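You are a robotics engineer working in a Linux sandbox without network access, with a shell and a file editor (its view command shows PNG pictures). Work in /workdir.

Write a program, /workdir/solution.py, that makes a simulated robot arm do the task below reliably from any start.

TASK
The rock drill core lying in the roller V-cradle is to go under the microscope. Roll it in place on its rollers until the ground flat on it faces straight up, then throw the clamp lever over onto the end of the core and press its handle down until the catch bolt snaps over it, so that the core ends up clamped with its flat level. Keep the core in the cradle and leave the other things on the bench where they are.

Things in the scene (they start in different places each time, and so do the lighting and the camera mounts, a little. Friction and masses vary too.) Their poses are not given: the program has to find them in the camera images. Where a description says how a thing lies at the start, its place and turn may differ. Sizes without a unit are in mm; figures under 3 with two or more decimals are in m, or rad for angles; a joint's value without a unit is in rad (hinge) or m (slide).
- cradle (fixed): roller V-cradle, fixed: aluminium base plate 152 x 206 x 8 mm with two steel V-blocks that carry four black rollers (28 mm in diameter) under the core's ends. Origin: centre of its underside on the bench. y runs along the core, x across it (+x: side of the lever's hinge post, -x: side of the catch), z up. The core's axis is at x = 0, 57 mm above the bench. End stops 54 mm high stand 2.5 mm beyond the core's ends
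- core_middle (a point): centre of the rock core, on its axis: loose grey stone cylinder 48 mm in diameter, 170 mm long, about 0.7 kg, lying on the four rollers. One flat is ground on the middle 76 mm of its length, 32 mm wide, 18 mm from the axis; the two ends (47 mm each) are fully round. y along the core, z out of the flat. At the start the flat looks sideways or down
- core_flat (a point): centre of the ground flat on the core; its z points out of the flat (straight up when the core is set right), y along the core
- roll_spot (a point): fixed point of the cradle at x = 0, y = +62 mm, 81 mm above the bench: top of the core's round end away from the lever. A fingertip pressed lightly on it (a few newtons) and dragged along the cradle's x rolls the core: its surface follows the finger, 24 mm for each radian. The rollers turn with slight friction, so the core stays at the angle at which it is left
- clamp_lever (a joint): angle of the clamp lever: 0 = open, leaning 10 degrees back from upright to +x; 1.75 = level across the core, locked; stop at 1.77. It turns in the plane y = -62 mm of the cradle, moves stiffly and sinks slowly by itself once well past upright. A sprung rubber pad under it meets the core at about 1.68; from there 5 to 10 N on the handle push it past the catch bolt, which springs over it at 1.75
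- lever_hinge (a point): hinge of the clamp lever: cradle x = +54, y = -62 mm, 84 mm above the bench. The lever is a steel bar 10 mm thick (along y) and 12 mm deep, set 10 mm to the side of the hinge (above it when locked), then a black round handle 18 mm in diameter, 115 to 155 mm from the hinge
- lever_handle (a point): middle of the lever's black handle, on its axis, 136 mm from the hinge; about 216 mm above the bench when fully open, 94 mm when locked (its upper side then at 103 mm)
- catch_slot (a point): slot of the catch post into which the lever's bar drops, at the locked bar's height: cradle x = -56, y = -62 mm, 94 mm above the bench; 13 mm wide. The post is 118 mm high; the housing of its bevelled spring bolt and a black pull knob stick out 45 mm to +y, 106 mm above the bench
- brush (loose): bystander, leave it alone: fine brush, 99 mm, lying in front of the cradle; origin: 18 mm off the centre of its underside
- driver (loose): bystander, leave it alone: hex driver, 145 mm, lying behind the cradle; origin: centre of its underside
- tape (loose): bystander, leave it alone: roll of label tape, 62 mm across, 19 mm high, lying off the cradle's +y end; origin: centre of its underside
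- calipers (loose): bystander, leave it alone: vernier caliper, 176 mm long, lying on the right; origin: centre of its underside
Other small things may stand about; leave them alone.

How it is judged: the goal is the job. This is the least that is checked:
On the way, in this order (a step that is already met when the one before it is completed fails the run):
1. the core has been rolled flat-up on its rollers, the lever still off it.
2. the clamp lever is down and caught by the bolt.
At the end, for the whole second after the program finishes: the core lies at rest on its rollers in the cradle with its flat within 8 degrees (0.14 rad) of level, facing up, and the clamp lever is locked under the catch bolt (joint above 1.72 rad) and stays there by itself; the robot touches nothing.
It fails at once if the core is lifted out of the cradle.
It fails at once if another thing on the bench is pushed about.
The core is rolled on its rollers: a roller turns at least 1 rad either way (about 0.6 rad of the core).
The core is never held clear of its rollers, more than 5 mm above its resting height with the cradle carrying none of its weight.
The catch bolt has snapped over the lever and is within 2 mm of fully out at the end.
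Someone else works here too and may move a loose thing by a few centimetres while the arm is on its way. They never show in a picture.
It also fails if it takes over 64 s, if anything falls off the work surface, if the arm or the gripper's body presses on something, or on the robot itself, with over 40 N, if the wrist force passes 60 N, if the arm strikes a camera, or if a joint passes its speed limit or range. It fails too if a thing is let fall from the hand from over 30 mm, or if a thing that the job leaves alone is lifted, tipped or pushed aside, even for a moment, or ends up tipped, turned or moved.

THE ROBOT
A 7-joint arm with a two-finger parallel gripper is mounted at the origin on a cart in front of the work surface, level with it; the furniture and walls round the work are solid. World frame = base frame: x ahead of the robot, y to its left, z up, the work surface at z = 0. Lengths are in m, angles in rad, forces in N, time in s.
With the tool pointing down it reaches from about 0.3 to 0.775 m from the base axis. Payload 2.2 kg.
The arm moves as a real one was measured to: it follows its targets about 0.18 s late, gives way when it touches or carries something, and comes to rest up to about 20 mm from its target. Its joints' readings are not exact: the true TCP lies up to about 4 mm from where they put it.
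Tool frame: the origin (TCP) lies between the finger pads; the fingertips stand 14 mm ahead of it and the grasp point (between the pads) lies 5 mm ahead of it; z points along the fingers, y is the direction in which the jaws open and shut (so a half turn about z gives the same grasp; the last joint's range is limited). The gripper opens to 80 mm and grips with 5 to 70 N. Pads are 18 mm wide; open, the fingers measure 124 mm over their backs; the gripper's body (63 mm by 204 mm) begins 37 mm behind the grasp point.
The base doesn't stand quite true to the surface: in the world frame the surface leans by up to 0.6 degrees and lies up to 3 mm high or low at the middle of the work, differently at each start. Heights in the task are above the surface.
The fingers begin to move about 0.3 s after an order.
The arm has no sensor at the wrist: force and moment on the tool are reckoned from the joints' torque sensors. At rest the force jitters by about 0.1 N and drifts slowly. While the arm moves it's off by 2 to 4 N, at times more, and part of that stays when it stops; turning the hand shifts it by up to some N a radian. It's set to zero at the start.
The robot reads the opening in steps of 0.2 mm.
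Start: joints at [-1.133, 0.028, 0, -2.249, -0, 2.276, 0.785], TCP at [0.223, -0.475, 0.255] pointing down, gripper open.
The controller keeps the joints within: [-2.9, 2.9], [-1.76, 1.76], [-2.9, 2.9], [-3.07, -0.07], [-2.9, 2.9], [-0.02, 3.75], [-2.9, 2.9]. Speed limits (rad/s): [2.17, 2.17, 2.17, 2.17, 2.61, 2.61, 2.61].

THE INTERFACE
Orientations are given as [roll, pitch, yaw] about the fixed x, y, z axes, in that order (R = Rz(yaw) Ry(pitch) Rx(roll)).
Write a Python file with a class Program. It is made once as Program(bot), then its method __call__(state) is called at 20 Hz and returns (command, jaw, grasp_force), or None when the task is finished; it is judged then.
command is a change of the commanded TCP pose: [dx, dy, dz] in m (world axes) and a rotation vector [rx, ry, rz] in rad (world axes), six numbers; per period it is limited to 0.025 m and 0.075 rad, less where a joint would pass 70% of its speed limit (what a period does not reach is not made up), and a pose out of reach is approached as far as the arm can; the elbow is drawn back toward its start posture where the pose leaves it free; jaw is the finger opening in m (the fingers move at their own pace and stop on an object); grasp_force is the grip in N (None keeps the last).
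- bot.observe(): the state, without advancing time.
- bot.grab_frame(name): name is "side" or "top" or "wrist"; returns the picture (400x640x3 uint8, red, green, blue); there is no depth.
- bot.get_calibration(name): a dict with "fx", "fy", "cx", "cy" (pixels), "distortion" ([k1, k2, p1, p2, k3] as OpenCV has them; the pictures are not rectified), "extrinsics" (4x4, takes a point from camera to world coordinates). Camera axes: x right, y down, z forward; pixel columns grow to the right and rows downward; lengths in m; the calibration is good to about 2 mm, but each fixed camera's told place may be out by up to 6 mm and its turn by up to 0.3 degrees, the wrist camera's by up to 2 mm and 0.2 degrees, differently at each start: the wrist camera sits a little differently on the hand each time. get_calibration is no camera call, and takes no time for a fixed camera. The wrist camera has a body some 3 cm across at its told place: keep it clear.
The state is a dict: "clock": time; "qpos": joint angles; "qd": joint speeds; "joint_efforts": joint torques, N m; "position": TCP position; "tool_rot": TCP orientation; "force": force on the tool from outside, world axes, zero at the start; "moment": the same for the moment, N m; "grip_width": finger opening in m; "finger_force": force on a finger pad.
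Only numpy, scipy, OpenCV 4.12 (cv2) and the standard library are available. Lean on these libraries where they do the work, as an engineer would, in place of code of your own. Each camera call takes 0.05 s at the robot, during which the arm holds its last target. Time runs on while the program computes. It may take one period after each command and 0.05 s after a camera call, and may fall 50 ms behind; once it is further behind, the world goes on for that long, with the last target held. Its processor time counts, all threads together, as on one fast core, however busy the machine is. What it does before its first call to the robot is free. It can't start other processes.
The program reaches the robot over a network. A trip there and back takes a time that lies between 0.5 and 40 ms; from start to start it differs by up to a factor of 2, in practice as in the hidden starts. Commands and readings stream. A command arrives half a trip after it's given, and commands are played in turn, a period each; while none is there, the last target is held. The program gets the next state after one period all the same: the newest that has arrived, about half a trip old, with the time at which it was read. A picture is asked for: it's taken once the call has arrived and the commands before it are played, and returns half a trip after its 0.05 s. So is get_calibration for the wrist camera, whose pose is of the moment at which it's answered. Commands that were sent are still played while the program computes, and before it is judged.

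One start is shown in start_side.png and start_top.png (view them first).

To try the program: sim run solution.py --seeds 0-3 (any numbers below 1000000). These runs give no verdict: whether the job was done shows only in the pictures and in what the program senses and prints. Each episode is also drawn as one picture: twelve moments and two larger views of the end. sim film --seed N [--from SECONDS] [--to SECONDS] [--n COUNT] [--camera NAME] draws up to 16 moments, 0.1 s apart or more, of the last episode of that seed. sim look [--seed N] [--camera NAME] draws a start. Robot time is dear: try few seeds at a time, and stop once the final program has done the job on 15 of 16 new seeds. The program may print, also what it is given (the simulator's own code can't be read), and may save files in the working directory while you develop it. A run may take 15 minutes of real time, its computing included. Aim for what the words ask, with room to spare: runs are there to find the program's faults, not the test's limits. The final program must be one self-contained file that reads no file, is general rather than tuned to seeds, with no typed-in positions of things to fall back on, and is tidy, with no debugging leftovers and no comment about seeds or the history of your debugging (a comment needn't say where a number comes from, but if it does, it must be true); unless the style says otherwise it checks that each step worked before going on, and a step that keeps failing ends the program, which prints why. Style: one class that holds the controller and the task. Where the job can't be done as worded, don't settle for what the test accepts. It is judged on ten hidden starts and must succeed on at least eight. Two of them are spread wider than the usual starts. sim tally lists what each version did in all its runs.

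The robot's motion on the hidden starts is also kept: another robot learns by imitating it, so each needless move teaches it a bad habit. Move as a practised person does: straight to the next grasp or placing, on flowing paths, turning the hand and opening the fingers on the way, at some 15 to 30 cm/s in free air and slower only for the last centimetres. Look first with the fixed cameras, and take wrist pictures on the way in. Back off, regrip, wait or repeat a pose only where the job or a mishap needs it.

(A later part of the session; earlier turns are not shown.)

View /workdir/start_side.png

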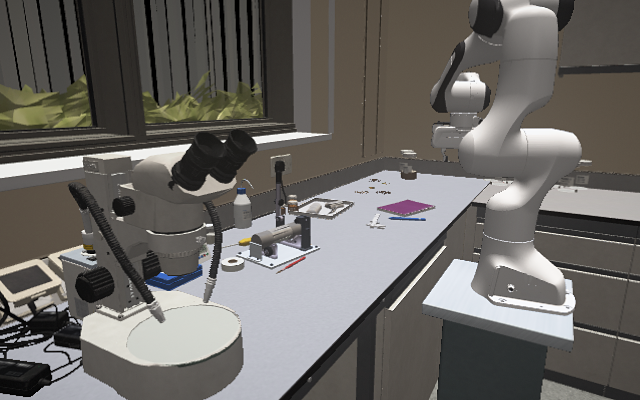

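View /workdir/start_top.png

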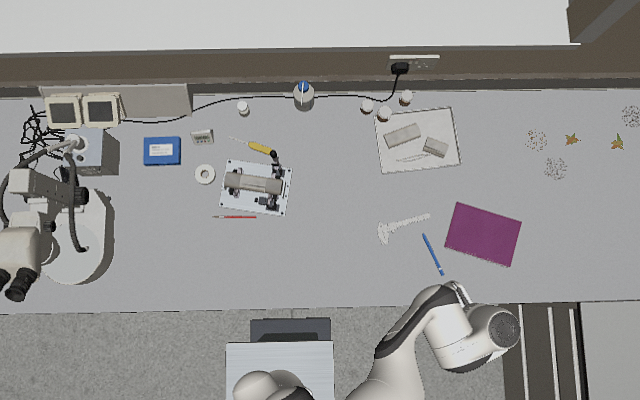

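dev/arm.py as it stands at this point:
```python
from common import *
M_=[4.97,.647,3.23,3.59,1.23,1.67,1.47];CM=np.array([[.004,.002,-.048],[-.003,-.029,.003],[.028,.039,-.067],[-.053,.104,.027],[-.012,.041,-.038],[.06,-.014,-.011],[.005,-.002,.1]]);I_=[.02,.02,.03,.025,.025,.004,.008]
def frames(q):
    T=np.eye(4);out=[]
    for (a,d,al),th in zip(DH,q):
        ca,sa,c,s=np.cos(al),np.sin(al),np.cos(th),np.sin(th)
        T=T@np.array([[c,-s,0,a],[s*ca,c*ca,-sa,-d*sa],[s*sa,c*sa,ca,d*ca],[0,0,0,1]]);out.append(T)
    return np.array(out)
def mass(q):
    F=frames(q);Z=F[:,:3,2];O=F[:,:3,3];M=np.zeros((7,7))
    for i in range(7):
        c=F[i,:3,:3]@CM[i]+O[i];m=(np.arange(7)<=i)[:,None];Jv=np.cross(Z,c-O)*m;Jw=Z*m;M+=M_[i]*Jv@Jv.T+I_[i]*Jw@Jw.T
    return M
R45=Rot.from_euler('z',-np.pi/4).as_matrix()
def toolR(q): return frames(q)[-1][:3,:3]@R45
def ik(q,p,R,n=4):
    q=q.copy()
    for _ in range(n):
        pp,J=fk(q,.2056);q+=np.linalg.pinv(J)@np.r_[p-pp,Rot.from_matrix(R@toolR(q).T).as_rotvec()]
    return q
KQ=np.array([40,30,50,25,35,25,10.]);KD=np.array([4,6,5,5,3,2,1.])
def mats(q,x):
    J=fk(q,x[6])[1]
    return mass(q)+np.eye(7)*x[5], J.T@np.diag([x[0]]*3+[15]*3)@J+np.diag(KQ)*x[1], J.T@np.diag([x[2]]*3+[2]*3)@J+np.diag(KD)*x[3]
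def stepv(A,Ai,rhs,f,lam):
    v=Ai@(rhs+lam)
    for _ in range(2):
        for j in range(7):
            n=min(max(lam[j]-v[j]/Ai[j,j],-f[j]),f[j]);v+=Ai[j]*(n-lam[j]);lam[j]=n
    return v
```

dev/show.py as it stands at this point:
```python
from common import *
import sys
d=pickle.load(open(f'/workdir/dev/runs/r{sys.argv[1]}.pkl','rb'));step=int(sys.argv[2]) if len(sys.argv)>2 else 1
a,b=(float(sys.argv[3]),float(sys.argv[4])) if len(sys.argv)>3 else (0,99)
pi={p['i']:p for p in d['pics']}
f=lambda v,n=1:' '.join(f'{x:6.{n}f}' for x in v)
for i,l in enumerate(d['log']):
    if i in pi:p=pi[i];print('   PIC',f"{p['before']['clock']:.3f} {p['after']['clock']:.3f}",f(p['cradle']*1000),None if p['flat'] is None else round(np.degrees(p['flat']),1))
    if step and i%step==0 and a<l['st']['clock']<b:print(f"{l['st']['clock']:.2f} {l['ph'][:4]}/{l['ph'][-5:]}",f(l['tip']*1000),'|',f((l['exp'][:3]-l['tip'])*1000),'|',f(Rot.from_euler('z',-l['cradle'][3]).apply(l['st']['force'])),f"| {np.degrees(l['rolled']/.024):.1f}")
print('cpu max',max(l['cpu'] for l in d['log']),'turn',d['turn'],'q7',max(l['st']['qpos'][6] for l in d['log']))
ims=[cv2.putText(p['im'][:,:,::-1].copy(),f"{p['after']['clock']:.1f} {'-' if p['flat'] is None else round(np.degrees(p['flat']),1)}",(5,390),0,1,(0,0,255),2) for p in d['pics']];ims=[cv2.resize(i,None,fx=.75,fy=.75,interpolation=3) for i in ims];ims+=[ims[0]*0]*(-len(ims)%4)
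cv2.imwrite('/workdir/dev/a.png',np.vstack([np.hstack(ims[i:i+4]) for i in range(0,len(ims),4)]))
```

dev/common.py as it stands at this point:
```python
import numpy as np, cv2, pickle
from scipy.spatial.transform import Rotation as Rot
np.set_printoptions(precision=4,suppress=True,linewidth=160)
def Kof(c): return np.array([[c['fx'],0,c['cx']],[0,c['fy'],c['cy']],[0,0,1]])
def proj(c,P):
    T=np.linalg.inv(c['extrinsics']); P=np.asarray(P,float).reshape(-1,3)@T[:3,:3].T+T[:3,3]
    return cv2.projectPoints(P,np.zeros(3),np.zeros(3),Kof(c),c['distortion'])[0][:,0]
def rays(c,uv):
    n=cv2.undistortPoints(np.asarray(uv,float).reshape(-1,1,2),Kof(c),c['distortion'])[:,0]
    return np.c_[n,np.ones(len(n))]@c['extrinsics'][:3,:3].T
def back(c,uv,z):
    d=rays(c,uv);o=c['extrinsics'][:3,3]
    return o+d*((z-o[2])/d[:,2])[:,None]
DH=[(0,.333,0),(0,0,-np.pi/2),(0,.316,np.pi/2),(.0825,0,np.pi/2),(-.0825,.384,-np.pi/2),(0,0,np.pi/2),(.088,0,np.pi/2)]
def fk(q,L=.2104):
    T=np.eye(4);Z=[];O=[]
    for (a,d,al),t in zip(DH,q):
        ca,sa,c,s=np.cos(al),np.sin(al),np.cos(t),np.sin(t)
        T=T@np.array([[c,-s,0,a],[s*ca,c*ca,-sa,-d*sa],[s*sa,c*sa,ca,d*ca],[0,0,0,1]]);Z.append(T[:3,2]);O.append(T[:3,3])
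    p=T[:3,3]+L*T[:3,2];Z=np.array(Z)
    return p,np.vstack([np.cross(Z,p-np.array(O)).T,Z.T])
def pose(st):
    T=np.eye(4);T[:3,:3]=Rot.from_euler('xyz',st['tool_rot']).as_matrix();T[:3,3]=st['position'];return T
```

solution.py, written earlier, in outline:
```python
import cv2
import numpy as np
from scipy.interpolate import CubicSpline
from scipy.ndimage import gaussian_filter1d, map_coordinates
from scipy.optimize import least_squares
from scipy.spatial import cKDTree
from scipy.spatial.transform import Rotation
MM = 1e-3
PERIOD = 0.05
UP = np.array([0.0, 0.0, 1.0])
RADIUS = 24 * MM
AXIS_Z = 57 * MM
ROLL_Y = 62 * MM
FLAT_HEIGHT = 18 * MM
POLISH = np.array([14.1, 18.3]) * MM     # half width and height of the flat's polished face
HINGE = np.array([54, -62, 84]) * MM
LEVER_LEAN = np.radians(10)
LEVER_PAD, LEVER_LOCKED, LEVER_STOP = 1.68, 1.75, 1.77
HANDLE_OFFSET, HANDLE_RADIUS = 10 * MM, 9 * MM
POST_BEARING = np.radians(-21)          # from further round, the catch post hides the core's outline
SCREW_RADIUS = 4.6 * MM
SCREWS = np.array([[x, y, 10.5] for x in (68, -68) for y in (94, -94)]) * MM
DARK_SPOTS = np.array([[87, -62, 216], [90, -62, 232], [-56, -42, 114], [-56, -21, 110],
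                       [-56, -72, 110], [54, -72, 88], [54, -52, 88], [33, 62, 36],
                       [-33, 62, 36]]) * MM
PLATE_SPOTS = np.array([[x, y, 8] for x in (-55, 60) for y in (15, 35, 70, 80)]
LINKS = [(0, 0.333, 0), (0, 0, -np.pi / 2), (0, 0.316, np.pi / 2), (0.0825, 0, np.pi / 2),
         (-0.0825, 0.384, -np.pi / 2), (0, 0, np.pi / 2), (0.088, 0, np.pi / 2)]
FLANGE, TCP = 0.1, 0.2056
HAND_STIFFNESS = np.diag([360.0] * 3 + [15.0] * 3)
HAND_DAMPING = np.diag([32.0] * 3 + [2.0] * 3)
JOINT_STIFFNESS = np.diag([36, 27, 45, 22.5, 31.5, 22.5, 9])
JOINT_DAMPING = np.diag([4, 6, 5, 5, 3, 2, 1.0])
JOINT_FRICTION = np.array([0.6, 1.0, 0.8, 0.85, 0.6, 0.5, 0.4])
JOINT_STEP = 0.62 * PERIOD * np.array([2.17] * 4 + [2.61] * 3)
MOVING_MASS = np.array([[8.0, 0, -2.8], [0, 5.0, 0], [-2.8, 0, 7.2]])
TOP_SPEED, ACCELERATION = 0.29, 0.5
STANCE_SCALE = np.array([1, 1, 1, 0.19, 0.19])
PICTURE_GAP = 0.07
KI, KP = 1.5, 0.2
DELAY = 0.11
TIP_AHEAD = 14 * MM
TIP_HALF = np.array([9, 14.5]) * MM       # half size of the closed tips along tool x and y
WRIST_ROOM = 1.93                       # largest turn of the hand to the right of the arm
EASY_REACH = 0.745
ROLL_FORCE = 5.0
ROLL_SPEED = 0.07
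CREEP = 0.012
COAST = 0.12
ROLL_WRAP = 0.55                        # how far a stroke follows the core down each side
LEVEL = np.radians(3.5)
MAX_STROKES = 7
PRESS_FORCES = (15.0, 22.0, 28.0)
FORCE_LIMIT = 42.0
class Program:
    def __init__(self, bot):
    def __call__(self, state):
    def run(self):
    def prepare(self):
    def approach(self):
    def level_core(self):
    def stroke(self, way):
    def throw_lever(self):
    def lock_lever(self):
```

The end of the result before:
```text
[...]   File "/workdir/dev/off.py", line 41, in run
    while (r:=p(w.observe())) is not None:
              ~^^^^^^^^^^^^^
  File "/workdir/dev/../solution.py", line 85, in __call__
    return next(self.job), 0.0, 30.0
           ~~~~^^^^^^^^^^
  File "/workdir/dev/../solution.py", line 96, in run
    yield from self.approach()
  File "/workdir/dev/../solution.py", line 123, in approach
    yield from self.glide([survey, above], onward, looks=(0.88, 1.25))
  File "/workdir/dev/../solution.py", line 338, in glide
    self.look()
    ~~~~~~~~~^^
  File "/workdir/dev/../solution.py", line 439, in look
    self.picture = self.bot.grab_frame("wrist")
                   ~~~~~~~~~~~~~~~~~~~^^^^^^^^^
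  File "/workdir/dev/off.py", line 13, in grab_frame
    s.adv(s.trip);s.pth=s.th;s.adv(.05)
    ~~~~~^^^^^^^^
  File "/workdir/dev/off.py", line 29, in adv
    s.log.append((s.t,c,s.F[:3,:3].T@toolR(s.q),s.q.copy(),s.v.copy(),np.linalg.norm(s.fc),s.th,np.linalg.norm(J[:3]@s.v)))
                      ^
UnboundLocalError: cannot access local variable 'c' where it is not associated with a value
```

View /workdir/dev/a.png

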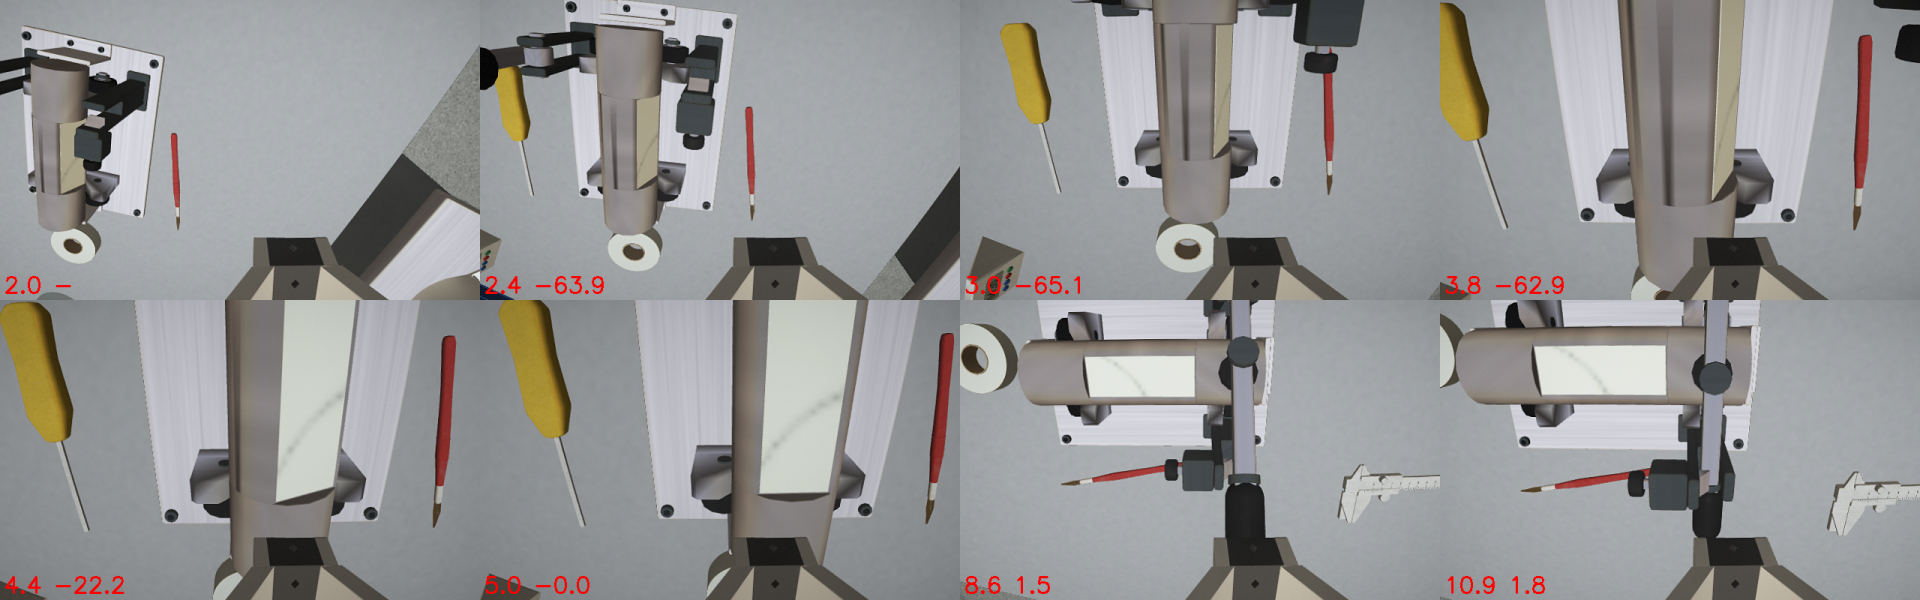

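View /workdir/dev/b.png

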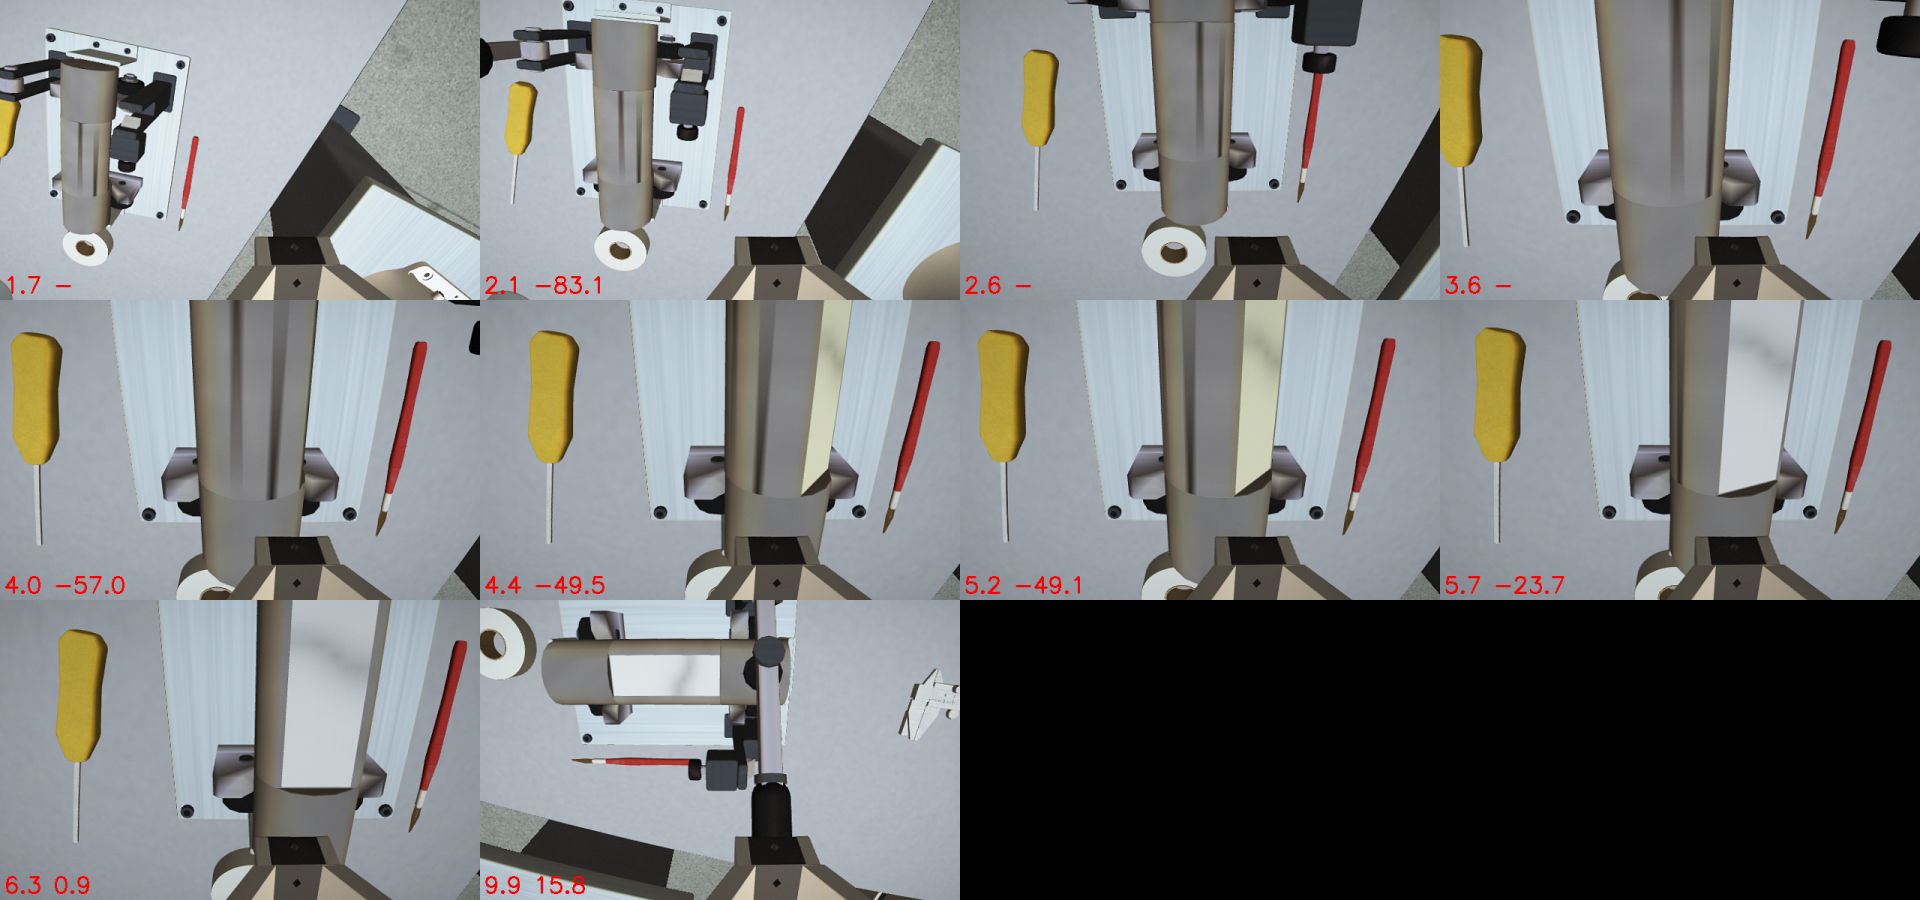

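```bash
cd /workdir/dev; cat > ba.py <<'E'
from arm import *
from scipy.optimize import least_squares
import sys;sys.path.insert(0,'/workdir')
import solution as S
def obs_of(d):
    p=S.Program(None);p.lens=d['top']['wrist_cal'];out=[]
    for k in d['pics']:
        g=cv2.cvtColor(k['im'],cv2.COLOR_RGB2GRAY);cam=np.linalg.solve(p.frame(k['cradle']),k['seen']@d['mount'])
        for sc,px in zip(S.SCREWS,p.project(p.lens,cam,S.SCREWS)):
            if not(0<px[0]<640 and 0<px[1]<400):continue
            s=p.lens['fx']/((sc-cam[:3,3])@cam[:3,2]);half,room=round(1.5*.0046*s),round(.012*s)
            disc=np.hypot(*np.mgrid[-half:half+1,-half:half+1])-.0046*s
            m=cv2.matchTemplate(cv2.getRectSubPix(g,(2*(half+room)+1,)*2,tuple(px),patchType=cv2.CV_32F),np.clip(disc,-1,1).astype(np.float32),cv2.TM_CCOEFF_NORMED)
            if m.max()>.78:
                pk=cv2.moments(np.maximum(m-.9*m.max(),0));out.append((k,sc,px-room+np.array([pk['m10'],pk['m01']])/pk['m00'],m.max()))
    return p,out
for r in sys.argv[1:]:
    d=pickle.load(open(f'runs/r{r}.pkl','rb'));p,O=obs_of(d);print('run',r,len(O),'ncc',np.round([min(o[3] for o in O),np.median([o[3] for o in O])],2))
    def res(x,mode):
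        F=p.shifted(p.frame(d['pics'][3]['cradle']),x[:6]);D=p.shifted(np.eye(4),x[6:12]);out=[]
        for k,sc,uv,_ in O:
            a,b=k['before'],k['after'];T=b['clock']-a['clock'];f=(T-.05+x[12])/T
            A=pose(a);P=p.shifted(A,f*p.difference(pose(b),A));P=p.shifted(P,fk(a['qpos'],.2056)[1]@x[13:20])
            out.append(p.project(p.lens,np.linalg.solve(F,P@d['mount']@D),sc[None])[0]-uv)
        sig=np.r_[1,1,.002,.006,.006,1,[.0012]*3,[.002]*3,.05,[.005]*7]
        if mode==1: sig[9:12]=.05;sig[13:]=1e-5
        if mode==2: sig[13:]=.02
        x0=np.zeros(20);x0[2]=-d['pics'][3]['cradle'][2]*(mode!=1)
        return np.r_[np.concatenate(out)/.4,(x-x0)/sig]
    for mode in (0,1,2):
        q=least_squares(res,np.zeros(20),args=(mode,),x_scale=.003);x=q.x*1000;print(mode,'rms',(q.fun[:-20].std()*.4).round(2),'cr',x[:6].round(1),'he',x[6:12].round(1),'dt',x[12].round(1),'q',x[13:].round(1))
E
python ba.py 0 1 2; python show.py 2 1 9.7 99 | grep -v PIC; python show.py 1 1 9.0 9.6 | grep -v PIC; python - <<'E'
from common import *
d=pickle.load(open('runs/r1.pkl','rb'));e=pickle.load(open('runs/r2.pkl','rb'))
cv2.imwrite('a.png',np.hstack([cv2.resize(k['im'][:,200:480],None,fx=2.3,fy=2.3,interpolation=2) for k in (d['pics'][-2],d['pics'][-1],e['pics'][-1])])[:,:,::-1])
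E
```

View /workdir/dev/a.png

```text
run 0 39 ncc [0.88 0.96]
0 rms 0.34 cr [-5.9 -7.4 -2.9  9.2 -4.2 -2.7] he [-0.7 -0.1 -1.6 -3.2 -1.1 -4.4] dt -6.8 q [ -0.1   5.8 -11.4  -0.2  10.2  -9.2 -23.1]
1 rms 0.57 cr [  3.1  -3.9   0.2  24.6 -22.1  14.4] he [ -4.2  -5.7  -1.8 -22.9   3.9 -24. ] dt -6.5 q [-0.  0. -0. -0.  0. -0. -0.]
2 rms 0.32 cr [-3.3 -4.  -0.4  7.4 -8.5  7.9] he [-0.2 -0.5 -1.1  0.2 -2.3 -1.4] dt -6.4 q [  0.5  -0.3  -6.8  -2.1  20.5  -6.8 -39.3]
run 1 20 ncc [0.8  0.95]
0 rms 0.25 cr [-2.3 -3.3 -2.9 -0.9 12.5 11. ] he [-1.5 -0.3 -1.1 -2.9 -0.9 -4. ] dt -2.8 q [ -0.3   6.   -6.3  -0.3  11.2  -7.9 -22.8]
1 rms 0.69 cr [ 2.8 -2.2  1.   7.4 -7.1 23.8] he [ -0.4  -5.1  -1.  -19.2  -2.6 -27.2] dt 0.5 q [-0.  0. -0. -0.  0. -0.  0.]
2 rms 0.17 cr [ 0.7  0.3 -0.5 -0.6  6.  22.3] he [-1.4 -0.1 -0.3 -0.3 -0.6 -0.3] dt -1.4 q [ -1.6   0.2  -1.8  -2.1  22.2  -2.1 -42. ]
run 2 23 ncc [0.94 0.97]
0 rms 0.25 cr [-2.2 -3.8 -1.1  9.1  8.6  2.6] he [-1.7  0.7 -0.7 -1.8 -1.7 -3.6] dt -0.9 q [ -0.1   0.3  -9.9   0.5   5.9 -12.8 -19.1]
1 rms 0.58 cr [ 2.4 -1.7  0.6 31.  -9.8 13.3] he [ -0.7  -6.3  -2.2 -29.   -4.5 -23. ] dt 3.1 q [-0.  0. -0. -0.  0. -0.  0.]
2 rms 0.17 cr [ 1.1  0.4  0.1  7.2  1.6 17.7] he [-1.6  1.   0.  -0.  -1.4 -0.6] dt -0.7 q [ -0.   -2.1  -3.3  -0.2  20.2  -5.8 -41.9]
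9.74 thro/glide  -26.8  -62.1  201.2 |   -0.4    0.1   -1.2 |   -0.0   -3.5    1.3 | -65.4
9.79 thro/glide  -34.1  -62.0  195.9 |   -0.3    0.0   -1.3 |    0.8   -3.3    1.8 | -89.4
9.84 thro/glide  -41.1  -61.9  190.2 |   -0.1   -0.0   -1.4 |   -0.8   -3.1    1.5 | -98.8
9.94 thro/glide  -53.8  -61.9  178.2 |    0.3   -0.1   -1.4 |   -0.3   -4.2    0.9 | -98.8
9.99 thro/glide  -59.6  -61.8  171.8 |    0.5   -0.2   -1.2 |   -0.9   -4.2    0.1 | -98.8
10.04 thro/glide  -64.9  -61.7  165.4 |    0.8   -0.3   -1.1 |   -0.6   -4.4    0.1 | -98.8
10.09 thro/glide  -69.2  -61.7  159.4 |    0.7   -0.3   -1.2 |   -0.5   -4.3    0.1 | -98.8
10.14 thro/glide  -72.9  -61.6  153.5 |    0.4   -0.4   -1.3 |   -0.1   -3.9   -0.6 | -98.8
10.19 thro/glide  -75.9  -61.7  147.7 |    0.2   -0.3   -1.3 |   -0.7   -4.1    0.3 | -98.8
10.24 thro/glide  -78.4  -61.7  142.3 |   -0.1   -0.3   -1.3 |   -0.8   -3.9   -0.1 | -98.8
10.29 thro/glide  -80.4  -61.8  137.1 |   -0.3   -0.2   -1.1 |   -0.5   -4.5    0.0 | -98.8
10.34 thro/glide  -81.9  -61.9  132.3 |   -0.3   -0.1   -0.8 |   -1.1   -4.6    0.7 | -98.8
10.39 lock/glide  -82.7  -62.0  128.0 |   -0.4   -0.0   -0.5 |   -1.8   -4.7    2.4 | -98.8
10.44 lock/glide  -83.0  -61.9  124.5 |   -0.3   -0.1   -0.2 |   -3.1   -3.5    2.4 | -98.8
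10.49 lock/glide  -83.3  -61.8  121.7 |   -0.0   -0.2   -0.4 |   -2.6   -3.0    3.2 | -98.8
10.54 lock/glide  -84.2  -61.3  118.4 |    0.5   -0.7   -0.4 |   -0.5   -3.1    1.2 | -98.8
10.59 lock/glide  -85.7  -60.6  114.1 |    1.3   -1.4    0.5 |   -0.4   -4.1    1.0 | -98.8
10.64 lock/glide  -87.4  -60.0  109.1 |    2.1   -2.0    2.1 |   -0.5   -4.0    2.1 | -98.8
10.69 lock/glide  -88.6  -59.8  104.0 |    2.4   -2.2    3.8 |    1.2   -3.7    3.4 | -98.8
10.74 lock/glide  -89.5  -59.7   99.2 |    2.2   -2.3    5.7 |    1.4   -4.1    4.7 | -98.8
10.79 /  -89.1  -60.1   96.9 |    1.0   -1.9    5.5 |  -13.6    6.7   42.7 | -98.8
cpu max 0.020891934 turn -1.5707963267948966 q7 2.1899947924291423
9.03 thro/glide  -82.5  -66.0  133.5 |    0.5    4.0   -1.3 |    5.8   -2.9    0.8 | -98.8
9.08 lock/glide  -83.2  -66.2  128.7 |    0.2    4.2   -0.5 |    3.8   -3.2    3.4 | -98.8
9.13 lock/glide  -84.1  -66.2  124.7 |    0.7    4.2    0.1 |    3.3   -2.3    4.0 | -98.8
9.18 lock/glide  -84.2  -66.1  121.6 |    0.7    4.1    0.1 |    6.2   -1.8    3.2 | -98.8
9.23 lock/glide  -84.9  -65.4  117.9 |    1.0    3.4    0.5 |    7.2   -2.0    4.0 | -98.8
9.28 lock/glide  -86.3  -64.7  113.1 |    1.7    2.7    1.7 |    6.3   -3.6    2.7 | -98.8
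9.33 lock/glide  -87.4  -64.3  108.0 |    1.9    2.3    3.3 |    7.1   -3.6    4.3 | -98.8
9.38 lock/glide  -88.1  -64.3  103.0 |    1.6    2.3    4.9 |    7.4   -2.9    4.9 | -98.8
9.43 lock/glide  -88.0  -64.6  100.2 |    0.6    2.6    4.7 |   -7.7    5.0   40.1 | -98.8
9.48 lock/glide  -88.4  -64.2  101.3 |    0.1    2.2    1.0 |    7.4   -3.2    8.8 | -98.8
9.53 lock/lever  -88.2  -64.2  100.8 |   -0.7    2.2   -0.3 |    3.5   -1.5   21.6 | -98.8
9.58 lock/lever  -88.2  -64.2  100.7 |   -1.1    2.2   -1.3 |    2.4   -1.8   22.1 | -98.8
cpu max 0.032442534999999995 turn -1.5707963267948966 q7 2.3132359456322114
```

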